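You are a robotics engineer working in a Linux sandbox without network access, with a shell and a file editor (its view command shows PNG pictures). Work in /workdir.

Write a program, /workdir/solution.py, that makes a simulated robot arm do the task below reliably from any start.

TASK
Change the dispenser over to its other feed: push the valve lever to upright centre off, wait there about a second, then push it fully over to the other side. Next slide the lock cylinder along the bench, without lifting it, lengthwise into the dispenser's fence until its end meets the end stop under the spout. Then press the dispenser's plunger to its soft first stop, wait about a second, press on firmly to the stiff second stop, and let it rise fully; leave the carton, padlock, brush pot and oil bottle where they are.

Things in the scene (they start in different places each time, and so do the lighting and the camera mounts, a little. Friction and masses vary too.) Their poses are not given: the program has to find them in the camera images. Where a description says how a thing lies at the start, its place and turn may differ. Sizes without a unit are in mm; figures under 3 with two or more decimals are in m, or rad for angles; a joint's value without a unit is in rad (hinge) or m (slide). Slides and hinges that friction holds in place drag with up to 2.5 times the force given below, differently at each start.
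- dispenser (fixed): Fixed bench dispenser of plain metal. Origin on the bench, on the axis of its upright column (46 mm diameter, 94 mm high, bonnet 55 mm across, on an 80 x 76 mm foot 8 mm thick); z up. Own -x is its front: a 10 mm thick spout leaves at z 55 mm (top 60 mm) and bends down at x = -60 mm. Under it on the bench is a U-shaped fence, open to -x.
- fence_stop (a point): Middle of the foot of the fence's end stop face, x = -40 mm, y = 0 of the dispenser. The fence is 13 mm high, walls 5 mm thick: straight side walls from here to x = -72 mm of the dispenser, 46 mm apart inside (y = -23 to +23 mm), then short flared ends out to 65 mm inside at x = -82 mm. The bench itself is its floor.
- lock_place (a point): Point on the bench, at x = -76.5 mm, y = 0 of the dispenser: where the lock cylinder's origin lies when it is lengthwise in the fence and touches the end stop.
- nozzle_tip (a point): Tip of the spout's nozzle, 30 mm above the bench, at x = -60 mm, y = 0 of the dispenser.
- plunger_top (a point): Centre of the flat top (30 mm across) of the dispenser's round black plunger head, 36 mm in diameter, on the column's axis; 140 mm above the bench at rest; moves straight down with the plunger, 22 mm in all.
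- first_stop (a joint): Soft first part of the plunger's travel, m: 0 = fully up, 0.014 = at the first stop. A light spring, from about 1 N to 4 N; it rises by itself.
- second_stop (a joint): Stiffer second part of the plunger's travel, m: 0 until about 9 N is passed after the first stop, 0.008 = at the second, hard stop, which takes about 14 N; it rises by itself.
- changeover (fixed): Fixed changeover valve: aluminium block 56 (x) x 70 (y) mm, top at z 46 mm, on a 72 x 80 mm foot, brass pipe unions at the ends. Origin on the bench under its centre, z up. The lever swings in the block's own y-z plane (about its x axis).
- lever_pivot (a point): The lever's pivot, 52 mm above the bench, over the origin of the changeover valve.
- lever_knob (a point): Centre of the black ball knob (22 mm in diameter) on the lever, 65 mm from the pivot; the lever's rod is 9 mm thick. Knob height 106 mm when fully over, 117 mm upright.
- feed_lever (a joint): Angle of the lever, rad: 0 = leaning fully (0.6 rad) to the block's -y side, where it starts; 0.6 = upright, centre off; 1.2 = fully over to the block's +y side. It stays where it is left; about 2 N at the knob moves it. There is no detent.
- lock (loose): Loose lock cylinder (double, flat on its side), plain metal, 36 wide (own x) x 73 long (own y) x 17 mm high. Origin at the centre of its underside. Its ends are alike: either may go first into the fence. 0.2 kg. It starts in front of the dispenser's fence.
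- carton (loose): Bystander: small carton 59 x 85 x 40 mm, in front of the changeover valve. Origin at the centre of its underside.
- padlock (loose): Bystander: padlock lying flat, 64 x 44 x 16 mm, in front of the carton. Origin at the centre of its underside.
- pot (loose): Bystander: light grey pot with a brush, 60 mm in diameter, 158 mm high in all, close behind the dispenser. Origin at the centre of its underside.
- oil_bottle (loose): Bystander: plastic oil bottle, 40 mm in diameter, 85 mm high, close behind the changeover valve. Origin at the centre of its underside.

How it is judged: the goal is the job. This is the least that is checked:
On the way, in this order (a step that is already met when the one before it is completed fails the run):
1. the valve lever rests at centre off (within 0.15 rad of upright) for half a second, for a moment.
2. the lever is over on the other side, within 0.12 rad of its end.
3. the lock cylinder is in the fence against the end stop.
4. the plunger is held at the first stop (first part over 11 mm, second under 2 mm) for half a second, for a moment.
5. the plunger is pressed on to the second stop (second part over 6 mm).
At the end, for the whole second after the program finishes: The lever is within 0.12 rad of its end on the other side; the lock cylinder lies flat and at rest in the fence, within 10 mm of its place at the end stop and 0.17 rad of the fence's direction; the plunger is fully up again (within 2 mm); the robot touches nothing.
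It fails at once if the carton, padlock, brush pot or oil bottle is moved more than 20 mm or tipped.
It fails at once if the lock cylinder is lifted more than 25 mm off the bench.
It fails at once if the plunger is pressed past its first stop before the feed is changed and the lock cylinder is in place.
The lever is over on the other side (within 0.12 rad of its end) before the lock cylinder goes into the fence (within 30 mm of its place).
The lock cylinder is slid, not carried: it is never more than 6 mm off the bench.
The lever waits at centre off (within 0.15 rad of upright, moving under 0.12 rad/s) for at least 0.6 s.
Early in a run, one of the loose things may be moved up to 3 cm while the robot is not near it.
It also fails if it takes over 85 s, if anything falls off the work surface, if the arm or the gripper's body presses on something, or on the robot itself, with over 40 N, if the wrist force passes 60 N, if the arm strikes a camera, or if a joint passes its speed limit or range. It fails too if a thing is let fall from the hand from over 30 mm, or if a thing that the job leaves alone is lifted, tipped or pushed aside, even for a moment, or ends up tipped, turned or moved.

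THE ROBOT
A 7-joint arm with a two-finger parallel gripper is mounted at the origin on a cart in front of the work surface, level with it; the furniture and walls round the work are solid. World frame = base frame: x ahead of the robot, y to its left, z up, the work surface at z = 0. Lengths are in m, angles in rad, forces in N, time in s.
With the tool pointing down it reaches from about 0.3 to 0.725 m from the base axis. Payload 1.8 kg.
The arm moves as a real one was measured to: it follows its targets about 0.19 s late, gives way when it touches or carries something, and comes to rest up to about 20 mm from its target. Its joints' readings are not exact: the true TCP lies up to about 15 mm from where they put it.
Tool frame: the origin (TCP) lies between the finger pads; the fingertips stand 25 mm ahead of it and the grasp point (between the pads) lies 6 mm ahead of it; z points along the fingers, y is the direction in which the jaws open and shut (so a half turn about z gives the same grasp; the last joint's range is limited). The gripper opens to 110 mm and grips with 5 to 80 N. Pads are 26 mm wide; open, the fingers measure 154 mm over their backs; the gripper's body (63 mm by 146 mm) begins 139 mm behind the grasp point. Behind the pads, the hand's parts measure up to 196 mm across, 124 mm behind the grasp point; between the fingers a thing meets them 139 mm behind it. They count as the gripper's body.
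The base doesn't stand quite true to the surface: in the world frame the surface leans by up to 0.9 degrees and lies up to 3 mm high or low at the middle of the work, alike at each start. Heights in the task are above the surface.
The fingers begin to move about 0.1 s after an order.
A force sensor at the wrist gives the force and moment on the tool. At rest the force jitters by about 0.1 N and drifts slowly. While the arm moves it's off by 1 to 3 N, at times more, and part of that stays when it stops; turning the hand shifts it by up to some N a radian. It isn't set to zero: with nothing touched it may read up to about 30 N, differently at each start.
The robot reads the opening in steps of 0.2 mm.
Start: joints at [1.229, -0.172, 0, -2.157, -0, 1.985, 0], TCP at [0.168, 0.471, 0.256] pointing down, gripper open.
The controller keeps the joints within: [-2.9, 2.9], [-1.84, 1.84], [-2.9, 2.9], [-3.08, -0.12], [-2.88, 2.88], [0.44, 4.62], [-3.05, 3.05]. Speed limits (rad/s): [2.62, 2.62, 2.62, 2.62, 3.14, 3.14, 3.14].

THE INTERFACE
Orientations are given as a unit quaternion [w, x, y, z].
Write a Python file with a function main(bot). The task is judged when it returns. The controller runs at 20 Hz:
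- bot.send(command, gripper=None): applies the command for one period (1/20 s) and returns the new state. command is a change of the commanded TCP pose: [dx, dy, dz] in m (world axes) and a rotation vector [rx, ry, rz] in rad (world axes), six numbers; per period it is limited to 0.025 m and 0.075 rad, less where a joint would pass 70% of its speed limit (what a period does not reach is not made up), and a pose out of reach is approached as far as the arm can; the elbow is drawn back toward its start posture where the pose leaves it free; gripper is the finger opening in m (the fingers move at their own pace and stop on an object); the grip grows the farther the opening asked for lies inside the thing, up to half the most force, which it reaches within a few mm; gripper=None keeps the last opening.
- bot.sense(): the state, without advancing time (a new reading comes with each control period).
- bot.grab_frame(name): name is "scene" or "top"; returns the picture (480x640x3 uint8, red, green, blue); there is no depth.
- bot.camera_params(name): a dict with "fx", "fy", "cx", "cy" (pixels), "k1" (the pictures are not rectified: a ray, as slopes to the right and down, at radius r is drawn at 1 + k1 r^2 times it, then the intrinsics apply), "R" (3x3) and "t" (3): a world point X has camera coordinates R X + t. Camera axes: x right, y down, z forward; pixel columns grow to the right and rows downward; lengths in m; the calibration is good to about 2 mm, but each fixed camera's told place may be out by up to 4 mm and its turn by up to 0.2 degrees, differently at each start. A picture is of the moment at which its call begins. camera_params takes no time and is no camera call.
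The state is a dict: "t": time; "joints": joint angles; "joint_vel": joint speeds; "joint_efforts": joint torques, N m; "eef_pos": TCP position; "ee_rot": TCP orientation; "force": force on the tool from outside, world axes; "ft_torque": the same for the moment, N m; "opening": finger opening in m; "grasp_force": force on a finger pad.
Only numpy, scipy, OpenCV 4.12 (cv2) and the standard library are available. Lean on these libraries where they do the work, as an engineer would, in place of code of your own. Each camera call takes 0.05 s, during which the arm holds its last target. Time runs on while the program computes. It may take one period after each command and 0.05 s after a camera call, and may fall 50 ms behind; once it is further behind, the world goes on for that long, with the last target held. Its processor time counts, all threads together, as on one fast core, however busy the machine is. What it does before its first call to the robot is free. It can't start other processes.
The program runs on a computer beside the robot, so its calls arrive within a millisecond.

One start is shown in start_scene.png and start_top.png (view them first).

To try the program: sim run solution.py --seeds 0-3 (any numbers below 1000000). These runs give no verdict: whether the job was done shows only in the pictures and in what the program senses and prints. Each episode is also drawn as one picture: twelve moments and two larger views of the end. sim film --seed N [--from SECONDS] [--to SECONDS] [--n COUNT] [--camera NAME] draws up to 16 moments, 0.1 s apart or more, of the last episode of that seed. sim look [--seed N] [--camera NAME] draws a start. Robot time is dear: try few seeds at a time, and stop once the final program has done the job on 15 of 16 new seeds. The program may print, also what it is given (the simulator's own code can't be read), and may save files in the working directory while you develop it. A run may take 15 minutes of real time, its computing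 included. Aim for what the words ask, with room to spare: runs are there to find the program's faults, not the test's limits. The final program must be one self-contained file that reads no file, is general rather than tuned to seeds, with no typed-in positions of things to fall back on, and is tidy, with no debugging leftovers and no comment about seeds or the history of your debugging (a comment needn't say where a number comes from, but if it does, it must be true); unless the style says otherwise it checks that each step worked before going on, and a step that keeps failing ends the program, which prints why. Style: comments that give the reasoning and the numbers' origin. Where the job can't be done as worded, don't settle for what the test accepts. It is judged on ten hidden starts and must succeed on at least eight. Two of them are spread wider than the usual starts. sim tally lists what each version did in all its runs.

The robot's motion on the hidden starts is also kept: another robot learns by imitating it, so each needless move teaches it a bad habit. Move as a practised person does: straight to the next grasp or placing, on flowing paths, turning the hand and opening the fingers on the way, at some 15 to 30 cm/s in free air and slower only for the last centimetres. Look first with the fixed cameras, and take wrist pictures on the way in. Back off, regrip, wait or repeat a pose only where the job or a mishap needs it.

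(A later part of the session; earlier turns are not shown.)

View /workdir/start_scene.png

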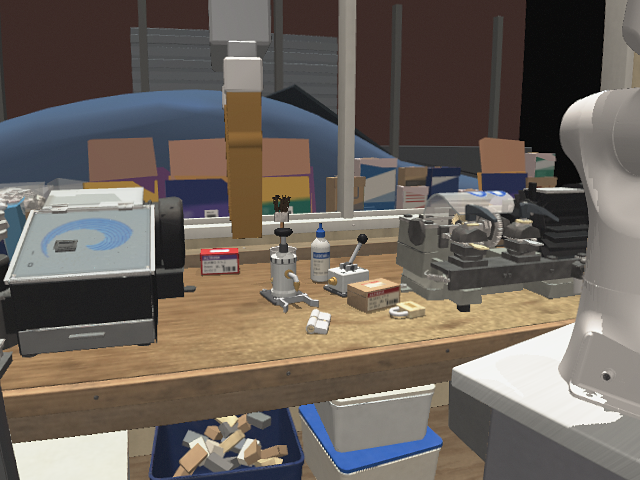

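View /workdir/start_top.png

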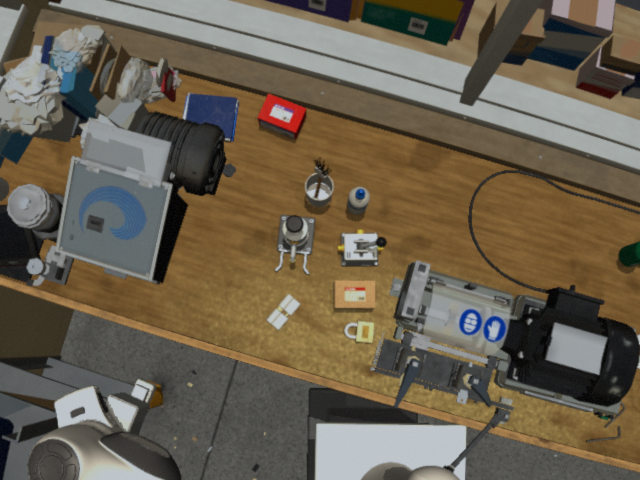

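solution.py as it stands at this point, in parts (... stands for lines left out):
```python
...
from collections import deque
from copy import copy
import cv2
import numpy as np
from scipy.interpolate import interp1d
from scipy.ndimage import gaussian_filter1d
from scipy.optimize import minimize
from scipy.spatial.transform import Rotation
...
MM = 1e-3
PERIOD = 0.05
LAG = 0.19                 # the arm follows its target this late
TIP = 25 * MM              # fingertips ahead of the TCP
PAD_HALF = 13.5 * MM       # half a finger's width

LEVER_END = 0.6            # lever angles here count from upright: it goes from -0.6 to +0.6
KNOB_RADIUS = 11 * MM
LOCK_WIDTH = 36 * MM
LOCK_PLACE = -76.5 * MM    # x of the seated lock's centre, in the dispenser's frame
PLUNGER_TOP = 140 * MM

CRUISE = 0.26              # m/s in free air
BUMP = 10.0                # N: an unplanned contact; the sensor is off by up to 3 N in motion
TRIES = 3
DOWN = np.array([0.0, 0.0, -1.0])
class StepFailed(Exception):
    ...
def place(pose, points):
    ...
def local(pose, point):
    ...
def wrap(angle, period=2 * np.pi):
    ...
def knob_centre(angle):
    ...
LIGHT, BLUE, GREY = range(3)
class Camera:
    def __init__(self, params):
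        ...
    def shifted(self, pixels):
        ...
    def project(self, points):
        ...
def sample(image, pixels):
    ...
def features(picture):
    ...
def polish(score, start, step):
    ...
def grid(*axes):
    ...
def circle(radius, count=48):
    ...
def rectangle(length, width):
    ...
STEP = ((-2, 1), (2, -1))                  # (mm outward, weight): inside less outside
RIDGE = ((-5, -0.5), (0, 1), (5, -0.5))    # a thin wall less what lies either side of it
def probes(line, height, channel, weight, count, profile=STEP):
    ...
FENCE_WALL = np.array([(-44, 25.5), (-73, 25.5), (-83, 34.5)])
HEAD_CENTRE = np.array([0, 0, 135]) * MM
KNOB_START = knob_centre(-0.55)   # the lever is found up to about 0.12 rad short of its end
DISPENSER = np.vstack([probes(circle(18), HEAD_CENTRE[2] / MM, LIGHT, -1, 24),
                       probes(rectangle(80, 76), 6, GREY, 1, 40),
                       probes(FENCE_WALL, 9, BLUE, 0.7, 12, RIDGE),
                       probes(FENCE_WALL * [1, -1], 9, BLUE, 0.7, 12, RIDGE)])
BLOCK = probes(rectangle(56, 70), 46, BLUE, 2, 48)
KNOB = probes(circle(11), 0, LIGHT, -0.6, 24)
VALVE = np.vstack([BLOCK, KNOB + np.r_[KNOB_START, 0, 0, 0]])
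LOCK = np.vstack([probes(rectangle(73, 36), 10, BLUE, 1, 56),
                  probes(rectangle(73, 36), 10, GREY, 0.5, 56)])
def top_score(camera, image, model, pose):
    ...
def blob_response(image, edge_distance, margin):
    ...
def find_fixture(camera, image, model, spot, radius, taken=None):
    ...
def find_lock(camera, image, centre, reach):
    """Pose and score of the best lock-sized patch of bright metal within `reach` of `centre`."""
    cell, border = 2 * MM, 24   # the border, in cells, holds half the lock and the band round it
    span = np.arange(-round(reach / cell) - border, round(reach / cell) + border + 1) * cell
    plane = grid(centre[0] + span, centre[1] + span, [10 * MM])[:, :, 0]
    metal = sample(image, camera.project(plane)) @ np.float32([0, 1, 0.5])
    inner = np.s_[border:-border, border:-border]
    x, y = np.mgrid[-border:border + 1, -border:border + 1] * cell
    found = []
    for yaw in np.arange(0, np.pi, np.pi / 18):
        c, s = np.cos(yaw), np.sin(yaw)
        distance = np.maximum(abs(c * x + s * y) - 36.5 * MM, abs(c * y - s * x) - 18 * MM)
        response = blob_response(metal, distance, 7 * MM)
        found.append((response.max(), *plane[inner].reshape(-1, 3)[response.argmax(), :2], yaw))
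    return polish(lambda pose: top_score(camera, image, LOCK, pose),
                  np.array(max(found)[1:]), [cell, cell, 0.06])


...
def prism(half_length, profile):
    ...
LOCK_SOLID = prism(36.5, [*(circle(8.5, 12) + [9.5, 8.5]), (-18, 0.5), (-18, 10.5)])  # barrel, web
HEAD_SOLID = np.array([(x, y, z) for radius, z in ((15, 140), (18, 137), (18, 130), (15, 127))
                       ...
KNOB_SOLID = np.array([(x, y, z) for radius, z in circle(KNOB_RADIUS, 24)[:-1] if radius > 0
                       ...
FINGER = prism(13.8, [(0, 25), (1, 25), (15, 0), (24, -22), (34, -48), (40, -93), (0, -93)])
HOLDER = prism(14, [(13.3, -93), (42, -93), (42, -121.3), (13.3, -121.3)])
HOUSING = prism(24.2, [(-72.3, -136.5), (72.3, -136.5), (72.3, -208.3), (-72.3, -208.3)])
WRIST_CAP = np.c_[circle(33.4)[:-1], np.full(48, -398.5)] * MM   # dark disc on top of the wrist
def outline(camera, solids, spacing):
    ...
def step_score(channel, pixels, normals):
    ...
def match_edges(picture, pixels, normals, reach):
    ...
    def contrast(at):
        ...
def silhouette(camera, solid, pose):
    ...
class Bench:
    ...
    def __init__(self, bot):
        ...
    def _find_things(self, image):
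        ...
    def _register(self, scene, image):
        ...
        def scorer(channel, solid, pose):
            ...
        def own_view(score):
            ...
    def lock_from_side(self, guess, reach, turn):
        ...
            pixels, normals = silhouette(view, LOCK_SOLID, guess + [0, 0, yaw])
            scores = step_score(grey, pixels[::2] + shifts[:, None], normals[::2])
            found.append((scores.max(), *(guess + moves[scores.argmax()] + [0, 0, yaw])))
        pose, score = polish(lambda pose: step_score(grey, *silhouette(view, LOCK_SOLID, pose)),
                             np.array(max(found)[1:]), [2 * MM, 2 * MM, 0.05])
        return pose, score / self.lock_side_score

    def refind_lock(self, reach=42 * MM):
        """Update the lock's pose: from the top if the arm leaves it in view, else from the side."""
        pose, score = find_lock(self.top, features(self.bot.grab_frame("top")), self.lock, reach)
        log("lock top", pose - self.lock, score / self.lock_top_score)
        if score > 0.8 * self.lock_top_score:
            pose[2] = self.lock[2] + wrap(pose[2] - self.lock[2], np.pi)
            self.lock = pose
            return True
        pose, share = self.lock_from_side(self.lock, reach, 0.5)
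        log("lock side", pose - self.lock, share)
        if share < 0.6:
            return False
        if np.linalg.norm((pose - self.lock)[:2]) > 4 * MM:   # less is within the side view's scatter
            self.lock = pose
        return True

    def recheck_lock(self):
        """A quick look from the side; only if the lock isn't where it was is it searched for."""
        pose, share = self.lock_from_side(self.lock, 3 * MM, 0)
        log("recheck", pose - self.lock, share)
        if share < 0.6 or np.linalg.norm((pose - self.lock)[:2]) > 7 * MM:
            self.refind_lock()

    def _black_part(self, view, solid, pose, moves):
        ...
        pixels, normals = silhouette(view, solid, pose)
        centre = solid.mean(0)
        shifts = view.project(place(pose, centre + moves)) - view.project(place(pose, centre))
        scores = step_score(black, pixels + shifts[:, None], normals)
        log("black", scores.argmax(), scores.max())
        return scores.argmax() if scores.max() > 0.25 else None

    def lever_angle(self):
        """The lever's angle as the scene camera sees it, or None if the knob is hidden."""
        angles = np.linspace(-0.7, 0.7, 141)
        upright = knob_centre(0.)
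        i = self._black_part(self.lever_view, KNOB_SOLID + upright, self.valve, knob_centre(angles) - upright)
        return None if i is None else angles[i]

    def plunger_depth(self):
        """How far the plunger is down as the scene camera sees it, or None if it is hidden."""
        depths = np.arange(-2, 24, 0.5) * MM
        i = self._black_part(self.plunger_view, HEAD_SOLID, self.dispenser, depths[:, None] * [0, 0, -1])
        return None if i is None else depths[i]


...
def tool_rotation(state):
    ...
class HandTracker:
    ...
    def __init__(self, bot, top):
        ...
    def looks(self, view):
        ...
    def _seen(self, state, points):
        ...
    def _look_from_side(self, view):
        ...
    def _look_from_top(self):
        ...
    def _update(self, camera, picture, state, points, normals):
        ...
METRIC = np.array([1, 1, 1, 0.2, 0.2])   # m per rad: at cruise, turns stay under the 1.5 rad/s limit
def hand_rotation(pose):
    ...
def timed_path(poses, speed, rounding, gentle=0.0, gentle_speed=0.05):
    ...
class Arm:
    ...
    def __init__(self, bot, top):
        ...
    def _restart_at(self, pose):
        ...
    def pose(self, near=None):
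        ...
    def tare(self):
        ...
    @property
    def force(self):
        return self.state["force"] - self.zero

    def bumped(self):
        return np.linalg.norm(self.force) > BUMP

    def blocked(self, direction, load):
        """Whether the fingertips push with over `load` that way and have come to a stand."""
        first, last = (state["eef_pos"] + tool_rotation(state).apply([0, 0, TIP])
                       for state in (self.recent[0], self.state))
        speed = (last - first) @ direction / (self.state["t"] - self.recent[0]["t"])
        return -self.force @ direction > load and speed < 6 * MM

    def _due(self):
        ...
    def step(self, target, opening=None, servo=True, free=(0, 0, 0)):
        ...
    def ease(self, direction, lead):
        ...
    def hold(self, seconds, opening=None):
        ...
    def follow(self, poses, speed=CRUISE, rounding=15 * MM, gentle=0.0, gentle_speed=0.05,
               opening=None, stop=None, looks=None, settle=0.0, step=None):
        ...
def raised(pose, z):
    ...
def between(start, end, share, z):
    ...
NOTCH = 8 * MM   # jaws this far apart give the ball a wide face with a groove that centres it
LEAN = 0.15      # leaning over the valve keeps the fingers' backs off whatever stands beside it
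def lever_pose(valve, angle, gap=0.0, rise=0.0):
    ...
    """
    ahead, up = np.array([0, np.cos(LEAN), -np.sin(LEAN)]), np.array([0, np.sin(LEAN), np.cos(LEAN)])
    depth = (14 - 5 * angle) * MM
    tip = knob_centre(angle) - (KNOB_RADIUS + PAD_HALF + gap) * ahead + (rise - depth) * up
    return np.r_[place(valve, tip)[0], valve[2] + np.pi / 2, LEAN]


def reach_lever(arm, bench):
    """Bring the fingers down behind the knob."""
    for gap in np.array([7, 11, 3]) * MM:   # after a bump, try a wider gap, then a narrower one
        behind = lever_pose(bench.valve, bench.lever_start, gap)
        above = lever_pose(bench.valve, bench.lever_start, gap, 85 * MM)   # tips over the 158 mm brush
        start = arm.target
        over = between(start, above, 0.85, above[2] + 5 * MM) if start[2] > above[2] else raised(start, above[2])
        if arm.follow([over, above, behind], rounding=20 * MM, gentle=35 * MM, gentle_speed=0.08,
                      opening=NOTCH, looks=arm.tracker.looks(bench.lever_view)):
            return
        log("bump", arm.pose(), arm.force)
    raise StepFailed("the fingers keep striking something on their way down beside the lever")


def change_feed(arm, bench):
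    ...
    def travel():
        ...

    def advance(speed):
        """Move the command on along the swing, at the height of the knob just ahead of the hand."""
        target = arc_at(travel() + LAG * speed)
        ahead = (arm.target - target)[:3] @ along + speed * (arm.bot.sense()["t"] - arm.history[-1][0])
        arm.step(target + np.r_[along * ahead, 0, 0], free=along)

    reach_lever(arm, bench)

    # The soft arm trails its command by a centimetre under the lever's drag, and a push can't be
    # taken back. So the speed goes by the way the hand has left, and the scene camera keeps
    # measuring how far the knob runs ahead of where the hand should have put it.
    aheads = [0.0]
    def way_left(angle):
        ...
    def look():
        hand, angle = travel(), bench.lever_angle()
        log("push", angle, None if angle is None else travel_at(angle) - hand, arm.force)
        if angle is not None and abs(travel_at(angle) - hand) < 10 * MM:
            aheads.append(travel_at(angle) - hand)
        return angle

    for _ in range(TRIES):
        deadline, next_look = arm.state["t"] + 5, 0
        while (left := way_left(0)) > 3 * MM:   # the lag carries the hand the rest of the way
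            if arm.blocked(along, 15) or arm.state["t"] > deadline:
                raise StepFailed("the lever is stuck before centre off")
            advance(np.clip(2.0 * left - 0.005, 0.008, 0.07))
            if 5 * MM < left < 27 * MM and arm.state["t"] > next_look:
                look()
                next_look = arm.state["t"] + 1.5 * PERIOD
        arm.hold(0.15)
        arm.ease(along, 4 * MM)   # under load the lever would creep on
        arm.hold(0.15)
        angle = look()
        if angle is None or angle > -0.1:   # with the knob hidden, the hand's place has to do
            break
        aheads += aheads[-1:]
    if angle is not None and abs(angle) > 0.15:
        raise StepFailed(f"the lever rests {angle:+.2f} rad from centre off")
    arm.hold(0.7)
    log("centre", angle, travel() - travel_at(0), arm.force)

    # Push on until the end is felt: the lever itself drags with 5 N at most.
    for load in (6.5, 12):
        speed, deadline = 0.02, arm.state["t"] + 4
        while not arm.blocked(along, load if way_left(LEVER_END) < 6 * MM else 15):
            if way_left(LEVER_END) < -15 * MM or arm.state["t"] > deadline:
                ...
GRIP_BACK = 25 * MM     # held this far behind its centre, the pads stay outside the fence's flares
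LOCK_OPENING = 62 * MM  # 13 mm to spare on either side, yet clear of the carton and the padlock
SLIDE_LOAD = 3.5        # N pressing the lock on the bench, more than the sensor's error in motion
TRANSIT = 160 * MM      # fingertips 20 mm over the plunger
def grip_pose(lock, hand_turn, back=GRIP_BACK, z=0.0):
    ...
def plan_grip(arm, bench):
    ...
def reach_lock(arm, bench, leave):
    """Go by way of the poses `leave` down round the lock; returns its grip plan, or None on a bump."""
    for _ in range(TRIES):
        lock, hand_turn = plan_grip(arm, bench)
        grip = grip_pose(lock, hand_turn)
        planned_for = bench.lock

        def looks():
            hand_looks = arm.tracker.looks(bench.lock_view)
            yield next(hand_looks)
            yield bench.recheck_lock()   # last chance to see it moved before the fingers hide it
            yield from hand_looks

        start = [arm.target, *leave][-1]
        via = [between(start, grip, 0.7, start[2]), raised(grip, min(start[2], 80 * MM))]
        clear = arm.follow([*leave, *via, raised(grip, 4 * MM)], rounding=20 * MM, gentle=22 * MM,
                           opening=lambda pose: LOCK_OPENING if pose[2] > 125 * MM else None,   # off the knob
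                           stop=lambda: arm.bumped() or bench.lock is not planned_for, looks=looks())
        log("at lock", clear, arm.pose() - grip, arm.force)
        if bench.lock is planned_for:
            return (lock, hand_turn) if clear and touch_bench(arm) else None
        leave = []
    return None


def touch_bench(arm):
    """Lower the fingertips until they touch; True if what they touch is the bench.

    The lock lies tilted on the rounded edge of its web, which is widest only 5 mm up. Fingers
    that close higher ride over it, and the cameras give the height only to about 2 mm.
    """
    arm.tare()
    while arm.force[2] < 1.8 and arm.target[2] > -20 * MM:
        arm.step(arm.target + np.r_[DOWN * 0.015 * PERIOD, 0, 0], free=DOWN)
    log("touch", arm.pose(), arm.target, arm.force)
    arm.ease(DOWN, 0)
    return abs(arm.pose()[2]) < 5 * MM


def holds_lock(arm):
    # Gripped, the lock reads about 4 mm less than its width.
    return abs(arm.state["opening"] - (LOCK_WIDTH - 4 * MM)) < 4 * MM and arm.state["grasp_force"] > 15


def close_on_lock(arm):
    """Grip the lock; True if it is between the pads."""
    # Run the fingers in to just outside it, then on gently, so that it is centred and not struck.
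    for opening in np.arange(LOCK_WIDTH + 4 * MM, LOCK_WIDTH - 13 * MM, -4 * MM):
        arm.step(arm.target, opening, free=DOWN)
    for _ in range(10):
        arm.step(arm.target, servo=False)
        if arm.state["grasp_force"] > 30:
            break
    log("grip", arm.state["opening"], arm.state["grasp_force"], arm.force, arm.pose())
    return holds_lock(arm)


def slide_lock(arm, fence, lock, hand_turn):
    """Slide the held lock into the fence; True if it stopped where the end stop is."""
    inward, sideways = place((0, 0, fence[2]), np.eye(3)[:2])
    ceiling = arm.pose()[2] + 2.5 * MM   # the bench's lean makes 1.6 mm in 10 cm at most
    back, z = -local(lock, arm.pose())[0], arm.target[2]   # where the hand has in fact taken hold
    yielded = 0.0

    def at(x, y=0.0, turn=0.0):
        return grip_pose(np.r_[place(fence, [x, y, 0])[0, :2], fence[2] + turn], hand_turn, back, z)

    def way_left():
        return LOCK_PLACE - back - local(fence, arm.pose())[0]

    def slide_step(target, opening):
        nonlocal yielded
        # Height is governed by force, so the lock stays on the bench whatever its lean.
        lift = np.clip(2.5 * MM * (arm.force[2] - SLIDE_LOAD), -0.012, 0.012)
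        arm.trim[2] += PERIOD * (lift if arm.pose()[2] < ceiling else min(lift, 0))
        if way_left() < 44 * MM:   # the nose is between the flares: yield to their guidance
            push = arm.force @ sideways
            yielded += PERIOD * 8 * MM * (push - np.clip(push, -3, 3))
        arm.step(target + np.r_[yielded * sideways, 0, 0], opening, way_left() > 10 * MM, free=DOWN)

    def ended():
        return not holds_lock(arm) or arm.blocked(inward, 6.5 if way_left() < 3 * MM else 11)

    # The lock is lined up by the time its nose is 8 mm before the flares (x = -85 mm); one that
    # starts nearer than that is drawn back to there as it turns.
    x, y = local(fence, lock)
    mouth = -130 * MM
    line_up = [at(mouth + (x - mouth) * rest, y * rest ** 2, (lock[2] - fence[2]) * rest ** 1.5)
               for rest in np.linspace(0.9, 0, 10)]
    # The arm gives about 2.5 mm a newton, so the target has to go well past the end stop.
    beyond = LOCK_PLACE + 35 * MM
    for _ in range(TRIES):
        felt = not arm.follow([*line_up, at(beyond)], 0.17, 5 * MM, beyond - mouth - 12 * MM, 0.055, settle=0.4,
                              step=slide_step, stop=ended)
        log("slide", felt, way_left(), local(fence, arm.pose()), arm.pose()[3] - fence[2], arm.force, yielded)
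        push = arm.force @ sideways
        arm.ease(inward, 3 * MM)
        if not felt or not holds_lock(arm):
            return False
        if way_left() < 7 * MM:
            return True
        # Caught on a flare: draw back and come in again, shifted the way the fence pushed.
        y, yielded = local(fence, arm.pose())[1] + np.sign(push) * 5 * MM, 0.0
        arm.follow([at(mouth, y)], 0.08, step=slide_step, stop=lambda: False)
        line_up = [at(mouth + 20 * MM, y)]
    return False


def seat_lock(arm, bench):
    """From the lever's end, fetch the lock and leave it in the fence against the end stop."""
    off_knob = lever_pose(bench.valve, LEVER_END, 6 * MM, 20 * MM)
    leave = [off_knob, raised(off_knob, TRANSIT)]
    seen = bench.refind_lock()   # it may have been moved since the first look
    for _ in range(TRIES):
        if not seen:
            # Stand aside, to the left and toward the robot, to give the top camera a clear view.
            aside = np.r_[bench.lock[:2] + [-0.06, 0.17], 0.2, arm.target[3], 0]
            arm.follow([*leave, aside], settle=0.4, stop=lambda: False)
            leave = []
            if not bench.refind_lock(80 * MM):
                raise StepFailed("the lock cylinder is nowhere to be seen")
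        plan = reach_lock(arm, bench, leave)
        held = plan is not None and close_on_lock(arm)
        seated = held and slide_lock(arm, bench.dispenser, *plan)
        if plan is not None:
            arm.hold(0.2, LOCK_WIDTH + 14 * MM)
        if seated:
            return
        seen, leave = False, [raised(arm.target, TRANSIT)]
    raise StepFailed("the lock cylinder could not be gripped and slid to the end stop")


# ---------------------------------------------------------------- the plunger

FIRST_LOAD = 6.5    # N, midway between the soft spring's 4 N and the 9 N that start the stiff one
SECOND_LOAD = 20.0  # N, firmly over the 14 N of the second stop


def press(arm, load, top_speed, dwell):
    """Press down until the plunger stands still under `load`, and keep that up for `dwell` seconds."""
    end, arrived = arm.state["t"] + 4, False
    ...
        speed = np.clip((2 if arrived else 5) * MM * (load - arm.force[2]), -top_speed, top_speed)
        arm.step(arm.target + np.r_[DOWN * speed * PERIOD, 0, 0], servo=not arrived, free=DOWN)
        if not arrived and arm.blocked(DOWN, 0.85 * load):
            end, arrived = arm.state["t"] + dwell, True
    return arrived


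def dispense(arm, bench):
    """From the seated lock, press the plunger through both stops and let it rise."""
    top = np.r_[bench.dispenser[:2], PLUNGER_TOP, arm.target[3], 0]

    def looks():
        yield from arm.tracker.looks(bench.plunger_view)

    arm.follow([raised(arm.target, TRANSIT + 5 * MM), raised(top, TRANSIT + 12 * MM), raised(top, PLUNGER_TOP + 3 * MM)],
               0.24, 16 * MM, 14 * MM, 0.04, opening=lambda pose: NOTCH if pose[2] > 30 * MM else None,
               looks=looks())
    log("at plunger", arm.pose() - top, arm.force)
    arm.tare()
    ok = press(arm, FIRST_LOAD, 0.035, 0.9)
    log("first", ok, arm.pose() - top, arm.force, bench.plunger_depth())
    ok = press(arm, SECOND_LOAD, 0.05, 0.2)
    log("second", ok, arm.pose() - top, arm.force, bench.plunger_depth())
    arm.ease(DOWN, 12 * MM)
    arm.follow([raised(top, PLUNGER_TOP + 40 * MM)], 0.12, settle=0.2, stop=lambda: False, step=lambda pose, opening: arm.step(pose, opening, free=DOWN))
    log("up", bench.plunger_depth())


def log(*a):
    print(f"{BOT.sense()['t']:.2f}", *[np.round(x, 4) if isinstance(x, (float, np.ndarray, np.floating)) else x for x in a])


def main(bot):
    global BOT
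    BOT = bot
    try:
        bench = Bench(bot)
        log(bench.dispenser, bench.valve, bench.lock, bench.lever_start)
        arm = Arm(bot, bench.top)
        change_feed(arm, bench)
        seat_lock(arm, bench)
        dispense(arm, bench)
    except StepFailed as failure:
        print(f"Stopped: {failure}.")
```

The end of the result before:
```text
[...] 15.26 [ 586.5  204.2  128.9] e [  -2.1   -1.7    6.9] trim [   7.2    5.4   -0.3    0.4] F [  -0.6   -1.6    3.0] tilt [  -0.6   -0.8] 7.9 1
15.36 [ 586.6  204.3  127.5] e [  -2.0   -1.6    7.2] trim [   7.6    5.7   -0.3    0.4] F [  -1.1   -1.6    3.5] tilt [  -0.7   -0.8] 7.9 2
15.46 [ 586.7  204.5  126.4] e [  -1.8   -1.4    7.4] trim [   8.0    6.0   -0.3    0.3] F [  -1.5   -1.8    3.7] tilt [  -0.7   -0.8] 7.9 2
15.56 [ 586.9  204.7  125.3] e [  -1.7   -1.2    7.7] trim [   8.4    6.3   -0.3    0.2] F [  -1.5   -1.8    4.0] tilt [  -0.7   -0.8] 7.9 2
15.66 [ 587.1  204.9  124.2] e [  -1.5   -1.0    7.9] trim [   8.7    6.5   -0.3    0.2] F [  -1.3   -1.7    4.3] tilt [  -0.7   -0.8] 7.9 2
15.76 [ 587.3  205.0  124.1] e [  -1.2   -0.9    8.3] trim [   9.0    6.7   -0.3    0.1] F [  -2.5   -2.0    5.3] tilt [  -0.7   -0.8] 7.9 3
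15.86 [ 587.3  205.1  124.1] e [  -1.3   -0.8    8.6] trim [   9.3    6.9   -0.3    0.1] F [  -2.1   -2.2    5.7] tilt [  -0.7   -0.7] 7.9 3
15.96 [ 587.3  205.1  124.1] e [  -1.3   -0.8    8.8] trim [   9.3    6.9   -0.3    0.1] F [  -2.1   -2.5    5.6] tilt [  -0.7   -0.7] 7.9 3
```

```bash
cd /workdir; cat > e4.py <<'E'
exec(open('ed.py').read())
import re
sect("def log(","def main","")
s=re.sub(r"^ *log\(.*\n","",s,flags=re.M)
rep("    global BOT\n    BOT = bot\n","")
sect("    def blocked(","    def _due",'''    def speed(self, direction):
        """The fingertips' speed that way over the last three periods."""
        first, last = (state["eef_pos"] + tool_rotation(state).apply([0, 0, TIP])
                       for state in (self.recent[0], self.state))
        return (last - first) @ direction / (self.state["t"] - self.recent[0]["t"])

    def blocked(self, direction, load):
        """Whether the fingertips push that way with over `load` and have come to a stand."""
        return -self.force @ direction > load and self.speed(direction) < 6 * MM

''')
rep('''        while (left := way_left(0)) > 3 * MM:   # the lag carries the hand the rest of the way
''','''        while (left := way_left(0)) > 2 * MM + LAG * arm.speed(along):   # the lag carries it on from there
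''')
rep("if 5 * MM < left < 27 * MM and","if 5 * MM < left < 30 * MM and")
rep("angle is None or angle > -0.1:","angle is None or angle > -0.08:")
rep('''        aheads += aheads[-1:]
''','''        aheads.append(aheads[-1])   # a picture at rest outweighs those taken on the move
''')
rep("    arm.hold(0.7)\n","    arm.hold(0.75)   # makes a second at rest with the time the check took\n")
sect("    while arm.force[2] < 1.8","def holds_lock",'''    while arm.target[2] > -20 * MM:
        arm.step(arm.target + np.r_[DOWN * 0.018 * PERIOD, 0, 0], free=DOWN)
        height = arm.pose()[2]
        if arm.force[2] > (1.8 if height < 2 * MM else 5):   # an early touch must be beyond doubt
            arm.ease(DOWN, 0)
            return height < 6 * MM   # the lock's web is 10 mm high
    return False


''')
rep('''            arm.hold(0.2, LOCK_WIDTH + 14 * MM)
''','''            arm.hold(0.1, LOCK_WIDTH + 18 * MM)   # the arm's lag gives the fingers the rest of their time
''')
rep('''            pose[2] = self.lock[2] + wrap(pose[2] - self.lock[2], np.pi)
            self.lock = pose
            return True
''','''            return self._lock_seen_at(pose, 1.5 * MM)
''')
sect("        if share < 0.6:\n            return False","    def recheck_lock",'''        return share > 0.6 and self._lock_seen_at(pose, 4 * MM)

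    def _lock_seen_at(self, pose, scatter):
        """Adopt the pose if it moves the lock's centre or its ends by more than the camera's scatter."""
        change = np.r_[(pose - self.lock)[:2], wrap(pose[2] - self.lock[2], np.pi)]
        if np.linalg.norm(change * [1, 1, LOCK_LENGTH / 2]) > scatter:
            self.lock = self.lock + change
        return True

''')
rep("LOCK_WIDTH = 36 * MM\n","LOCK_LENGTH, LOCK_WIDTH = 73 * MM, 36 * MM\n")
rep("- 36.5 * MM, abs(c * y - s * x) - 18 * MM","- LOCK_LENGTH / 2, abs(c * y - s * x) - LOCK_WIDTH / 2")
rep("np.arange(-2, 24, 0.5)","np.arange(-5, 27, 0.5)")
sect("def dispense","def main",'''def dispense(arm, bench):
    """From the seated lock, press the plunger through both stops and let it rise."""
    top = np.r_[bench.dispenser[:2], PLUNGER_TOP, arm.target[3], 0]
    at_rest = None

    def looks():
        nonlocal at_rest
        at_rest = bench.plunger_depth()
        yield
        yield from arm.tracker.looks(bench.plunger_view)

    def depth():
        """The plunger's travel as seen; if it is hidden, as the hand's height has it."""
        seen = bench.plunger_depth()
        if seen is None or at_rest is None:
            return PLUNGER_TOP - PRESS_SAG - arm.pose()[2]
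        return seen - at_rest

    # Rise a little backward, away from the spout and the flares, and shut the jaws once clear of the lock.
    backward = np.r_[place((0, 0, bench.dispenser[2]), [-8 * MM, 0, 0])[0], 0, 0]
    via = [raised(arm.target + backward, 50 * MM), raised(arm.target, TRANSIT + 5 * MM), raised(top, TRANSIT + 12 * MM)]
    for _ in range(TRIES):
        worked = arm.follow([*via, raised(top, PLUNGER_TOP + 3 * MM)], 0.24, 16 * MM, 14 * MM, 0.04,
                            opening=lambda pose: NOTCH if pose[2] > 40 * MM else None, looks=looks())
        if worked:
            arm.tare()
            worked = press(arm, FIRST_LOAD, 0.035, dwell=0.9) and abs(depth() - FIRST_STOP) < 3.5 * MM
        if worked:
            first_height = arm.pose()[2]
            worked = press(arm, SECOND_LOAD, 0.05, dwell=0.2) and first_height - arm.pose()[2] > 6.5 * MM
        arm.ease(DOWN, 12 * MM)
        # The springs push the hand up, which the integrator must not take for an error.
        arm.follow([raised(arm.target, PLUNGER_TOP + 40 * MM)], 0.12, settle=0.2, stop=lambda: False,
                   step=lambda pose, opening: arm.step(pose, opening, free=DOWN))
        if worked:
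            if depth() > 3 * MM:
                raise StepFailed("the plunger didn't rise again")
            return
        via = [raised(top, TRANSIT + 12 * MM)]
    raise StepFailed("the plunger could not be pressed to its first and then its second stop")


''')
rep("FIRST_LOAD = 6.5 ","FIRST_STOP = 14 * MM\nPRESS_SAG = 2 * MM  # pressing, the hand reads about this much lower than the plunger's top\nFIRST_LOAD = 6.5 ")
done()
E
python3 e4.py
cat > mkdev.sh <<'E'
#!/bin/bash
cat solution.py rec.py > dev.py
E
cat > rec.py <<'E'

_main = main
class Rec:
    def __init__(s, b): s.b=b; s.log=[]; s.pics=[]
    def sense(s): return s.b.sense()
    def camera_params(s,n): return s.b.camera_params(n)
    def grab_frame(s,n):
        st=s.b.sense(); im=s.b.grab_frame(n); s.pics.append((n,st,im)); return im
    def send(s,c,g=None):
        st=s.b.send(c,g); a=G['arm']; s.log.append((st,np.array(c),g,a.target.copy(),a.trim.copy(),a.offset.copy(),a.zero.copy())); return st
G={}
def _keep(cls,key):
    f=cls.__init__
    def g(self,*a): G[key]=self; f(self,*a)
    cls.__init__=g
_keep(Arm,'arm'); _keep(Bench,'bench')
OUT=[]
def _fmt(r):
    if isinstance(r,(tuple,list)): return '('+' '.join(map(_fmt,r))+')'
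    return str(r) if r is None or isinstance(r,(bool,np.bool_)) else str(np.round(r,3))
def _spy(owner,name,extra=lambda:''):
    f=owner[name] if isinstance(owner,dict) else getattr(owner,name)
    def g(*a,**k):
        r=f(*a,**k); OUT.append('%.1f:%s=%s%s'%(G['bot'].sense()['t'],name,_fmt(r),extra())); return r
    owner.__setitem__(name,g) if isinstance(owner,dict) else setattr(owner,name,g)
_spy(Bench,'lever_angle'); _spy(Bench,'plunger_depth'); _spy(Bench,'refind_lock',lambda:' '+_fmt(G['bench'].lock))
_spy(globals(),'reach_lever',lambda:' err'+_fmt(G['arm'].tracker.error*1e3)+' lock'+_fmt(G['bench'].lock))
_spy(globals(),'touch_bench',lambda:' z%.1f'%(G['arm'].pose()[2]*1e3))
_spy(globals(),'close_on_lock',lambda:' %.1f'%(G['arm'].state['opening']*1e3))
_spy(globals(),'slide_lock',lambda:' '+_fmt(local(G['bench'].dispenser,G['arm'].pose())*1e3))
_spy(globals(),'press',lambda:' z%.1f F%.1f'%(G['arm'].pose()[2]*1e3-140,G['arm'].force[2]))
def main(bot):
    import pickle,time,traceback
    np.set_printoptions(suppress=True,linewidth=200)
    r=Rec(bot); G['bot']=bot
    try: _main(r)
    except Exception: print(traceback.format_exc())
    r.grab_frame('scene'); r.grab_frame('top')
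    fn='runs/%d.pkl'%(time.time()*1000%1e8); print(' | '.join(OUT)); print('FILE',fn)
    pickle.dump(({n:bot.camera_params(n) for n in('scene','top')},r.log,r.pics,{k:getattr(G['bench'],k) for k in('dispenser','valve','lock')}),open(fn,'wb'))
E
./mkdev.sh; sim run dev.py --seeds 8-15 | tee o1.txt
```

```text
seed 8: ran (20.57 s, 0.22 s of it while the program computed)
  peaks (forces smoothed over 0.04 s; joint_speed as a share of its limit): {'wrist_N': 20.03, 'joint_speed': 0.36}
  printed:
    2.9:reach_lever=None err[ -5.579  -0.007  -5.368  -0.692  12.94  -28.607] lock[0.421 0.115 5.728] | 3.5:lever_angle=-0.42 | 3.6:lever_angle=-0.34 | 3.7:lever_angle=-0.24 | 3.8:lever_angle=-0.15 | 4.2:lever_angle=0.0 | 6.2:lever_angle=0.61 | 6.3:refind_lock=True [0.421 0.115 5.728] | 10.2:touch_bench=True z-3.1 | 10.5:close_on_lock=True 31.5 | 12.6:slide_lock=True [-101.5     -0.343] | 13.2:plunger_depth=None | 17.0:press=True z-15.7 F6.4 | 17.0:plunger_depth=0.013 | 18.0:press=True z-24.9 F19.0 | 19.1:plunger_depth=0.0
    FILE runs/21200814.pkl
seed 9: ran (10.36 s, 0.21 s of it while the program computed)
  peaks (forces smoothed over 0.04 s; joint_speed as a share of its limit): {'wrist_N': 12.89, 'joint_speed': 0.25}
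  printed:
    Stopped: the lever doesn't go over to its end.
    3.9:reach_lever=None err[ -0.839   7.167  -8.508  16.102  17.435 -20.687] lock[0.374 0.21  0.594] | 4.7:lever_angle=-0.42 | 4.8:lever_angle=-0.32 | 4.9:lever_angle=-0.24 | 5.0:lever_angle=-0.16 | 5.4:lever_angle=0.01 | 7.5:lever_angle=0.5 | 9.0:lever_angle=0.5
    FILE runs/21083726.pkl
seed 10: ran (20.29 s, 0.44 s of it while the program computed)
  peaks (forces smoothed over 0.04 s; joint_speed as a share of its limit): {'wrist_N': 20.0, 'joint_speed': 0.32}
  printed:
    3.3:reach_lever=None err[ -3.521   3.998  -6.051   7.122  11.689 -21.972] lock[0.448 0.167 0.247] | 3.8:lever_angle=-0.46 | 3.9:lever_angle=-0.41 | 4.0:lever_angle=-0.36 | 4.1:lever_angle=-0.29 | 4.2:lever_angle=-0.21 | 4.3:lever_angle=-0.14 | 4.7:lever_angle=0.03 | 6.6:lever_angle=0.61 | 6.8:refind_lock=True [0.448 0.167 0.247] | 10.1:touch_bench=True z-1.3 | 10.4:close_on_lock=True 31.7 | 12.4:slide_lock=True [-100.379   -0.683] | 13.0:plunger_depth=0.0 | 16.7:press=True z-16.2 F6.5 | 16.8:plunger_depth=0.014 | 17.8:press=True z-25.3 F18.8 | 18.9:plunger_depth=0.0
    FILE runs/21097701.pkl
seed 11: ran (20.52 s, 0.47 s of it while the program computed)
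  peaks (forces smoothed over 0.04 s; joint_speed as a share of its limit): {'wrist_N': 19.27, 'joint_speed': 0.47}
  printed:
    3.0:reach_lever=None err[ -8.712   3.265  -5.122   5.07   15.037 -10.739] lock[0.419 0.201 5.638] | 3.6:lever_angle=-0.5 | 3.7:lever_angle=-0.46 | 3.8:lever_angle=-0.43 | 3.9:lever_angle=-0.36 | 4.0:lever_angle=-0.27 | 4.1:lever_angle=-0.18 | 4.5:lever_angle=0.05 | 6.4:lever_angle=0.61 | 6.5:refind_lock=True [0.419 0.201 5.638] | 10.0:touch_bench=True z-2.0 | 10.3:close_on_lock=True 31.5 | 12.3:slide_lock=True [-100.686    0.379] | 13.0:plunger_depth=0.0 | 16.9:press=True z-16.2 F6.7 | 17.0:plunger_depth=0.014 | 18.0:press=True z-25.4 F19.0 | 19.1:plunger_depth=0.0
    FILE runs/21160032.pkl
seed 12: ran (20.62 s, 0.07 s of it while the program computed)
  peaks (forces smoothed over 0.04 s; joint_speed as a share of its limit): {'wrist_N': 18.83, 'joint_speed': 0.35}
  printed:
    3.5:reach_lever=None err[ -3.682   5.422  -8.32    9.874   8.796 -26.47 ] lock[0.497 0.204 5.653] | 4.0:lever_angle=-0.48 | 4.1:lever_angle=-0.44 | 4.2:lever_angle=-0.39 | 4.3:lever_angle=-0.33 | 4.4:lever_angle=-0.23 | 4.5:lever_angle=-0.14 | 4.8:lever_angle=0.05 | 6.7:lever_angle=0.61 | 6.8:refind_lock=True [0.497 0.204 5.653] | 10.1:touch_bench=True z-2.7 | 10.4:close_on_lock=True 31.5 | 12.4:slide_lock=True [-100.79     1.536] | 13.0:plunger_depth=0.0 | 17.0:press=True z-16.1 F6.2 | 17.1:plunger_depth=0.014 | 18.1:press=True z-25.3 F18.8 | 19.1:plunger_depth=0.0
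    FILE runs/21219939.pkl
seed 13: ran (20.8 s, 0.45 s of it while the program computed)
  peaks (forces smoothed over 0.04 s; joint_speed as a share of its limit): {'wrist_N': 19.77, 'joint_speed': 0.23}
  printed:
    3.8:reach_lever=None err[ -3.419   4.868  -6.397   9.958  13.755 -16.361] lock[0.344 0.377 5.998] | 4.2:lever_angle=-0.45 | 4.3:lever_angle=-0.42 | 4.5:lever_angle=-0.38 | 4.5:lever_angle=-0.33 | 4.7:lever_angle=-0.24 | 4.8:lever_angle=-0.16 | 4.8:lever_angle=-0.09 | 5.2:lever_angle=0.03 | 7.1:lever_angle=0.62 | 7.2:refind_lock=True [0.344 0.377 5.998] | 10.8:touch_bench=True z-0.4 | 11.2:close_on_lock=True 31.9 | 12.8:slide_lock=True [-100.186    2.631] | 13.4:plunger_depth=0.0 | 17.2:press=True z-15.2 F6.3 | 17.3:plunger_depth=0.014 | 18.3:press=True z-24.3 F18.9 | 19.4:plunger_depth=0.0
    FILE runs/21246197.pkl
seed 14: ran (20.93 s, 0.08 s of it while the program computed)
  peaks (forces smoothed over 0.04 s; joint_speed as a share of its limit): {'wrist_N': 20.05, 'joint_speed': 0.37}
  printed:
    3.7:reach_lever=None err[ -2.749   7.199  -9.815   7.039   9.111 -23.733] lock[0.383 0.183 0.45 ] | 4.4:lever_angle=-0.4 | 4.5:lever_angle=-0.3 | 4.6:lever_angle=-0.17 | 5.0:lever_angle=0.09 | 7.0:lever_angle=0.61 | 7.1:refind_lock=True [0.383 0.183 0.45 ] | 10.6:touch_bench=True z-2.3 | 10.9:close_on_lock=True 31.9 | 12.9:slide_lock=True [-99.812   2.342] | 13.5:plunger_depth=None | 17.3:press=True z-17.0 F6.7 | 17.4:plunger_depth=0.014 | 18.4:press=True z-26.1 F18.8 | 19.5:plunger_depth=0.0
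    FILE runs/21275325.pkl
seed 15: ran (20.17 s, 0.12 s of it while the program computed)
  peaks (forces smoothed over 0.04 s; joint_speed as a share of its limit): {'wrist_N': 20.35, 'joint_speed': 0.39}
  printed:
    3.0:reach_lever=None err[ -3.649   5.205  -4.213   3.753  10.98  -20.752] lock[0.404 0.187 0.553] | 3.5:lever_angle=-0.43 | 3.6:lever_angle=-0.38 | 3.7:lever_angle=-0.33 | 3.8:lever_angle=-0.27 | 3.9:lever_angle=-0.18 | 4.0:lever_angle=-0.11 | 4.4:lever_angle=0.05 | 6.3:lever_angle=0.61 | 6.4:refind_lock=True [0.404 0.187 0.553] | 9.5:touch_bench=True z-1.8 | 9.8:close_on_lock=True 31.9 | 12.2:slide_lock=True [-97.805   1.097] | 12.8:plunger_depth=0.0 | 16.6:press=True z-16.3 F6.4 | 16.7:plunger_depth=0.014 | 17.7:press=True z-25.4 F19.4 | 18.8:plunger_depth=0.0
    FILE runs/21371973.pkl
seed 8 drawn, picture: /workdir/pics/film_36_8.png
seed 9 drawn, picture: /workdir/pics/film_36_9.png
seed 10 drawn, picture: /workdir/pics/film_36_10.png
seed 11 drawn, picture: /workdir/pics/film_36_11.png
seed 12 drawn, picture: /workdir/pics/film_36_12.png
seed 13 drawn, picture: /workdir/pics/film_36_13.png
seed 14 drawn, picture: /workdir/pics/film_36_14.png
seed 15 drawn, picture: /workdir/pics/film_36_15.png
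8 run
```

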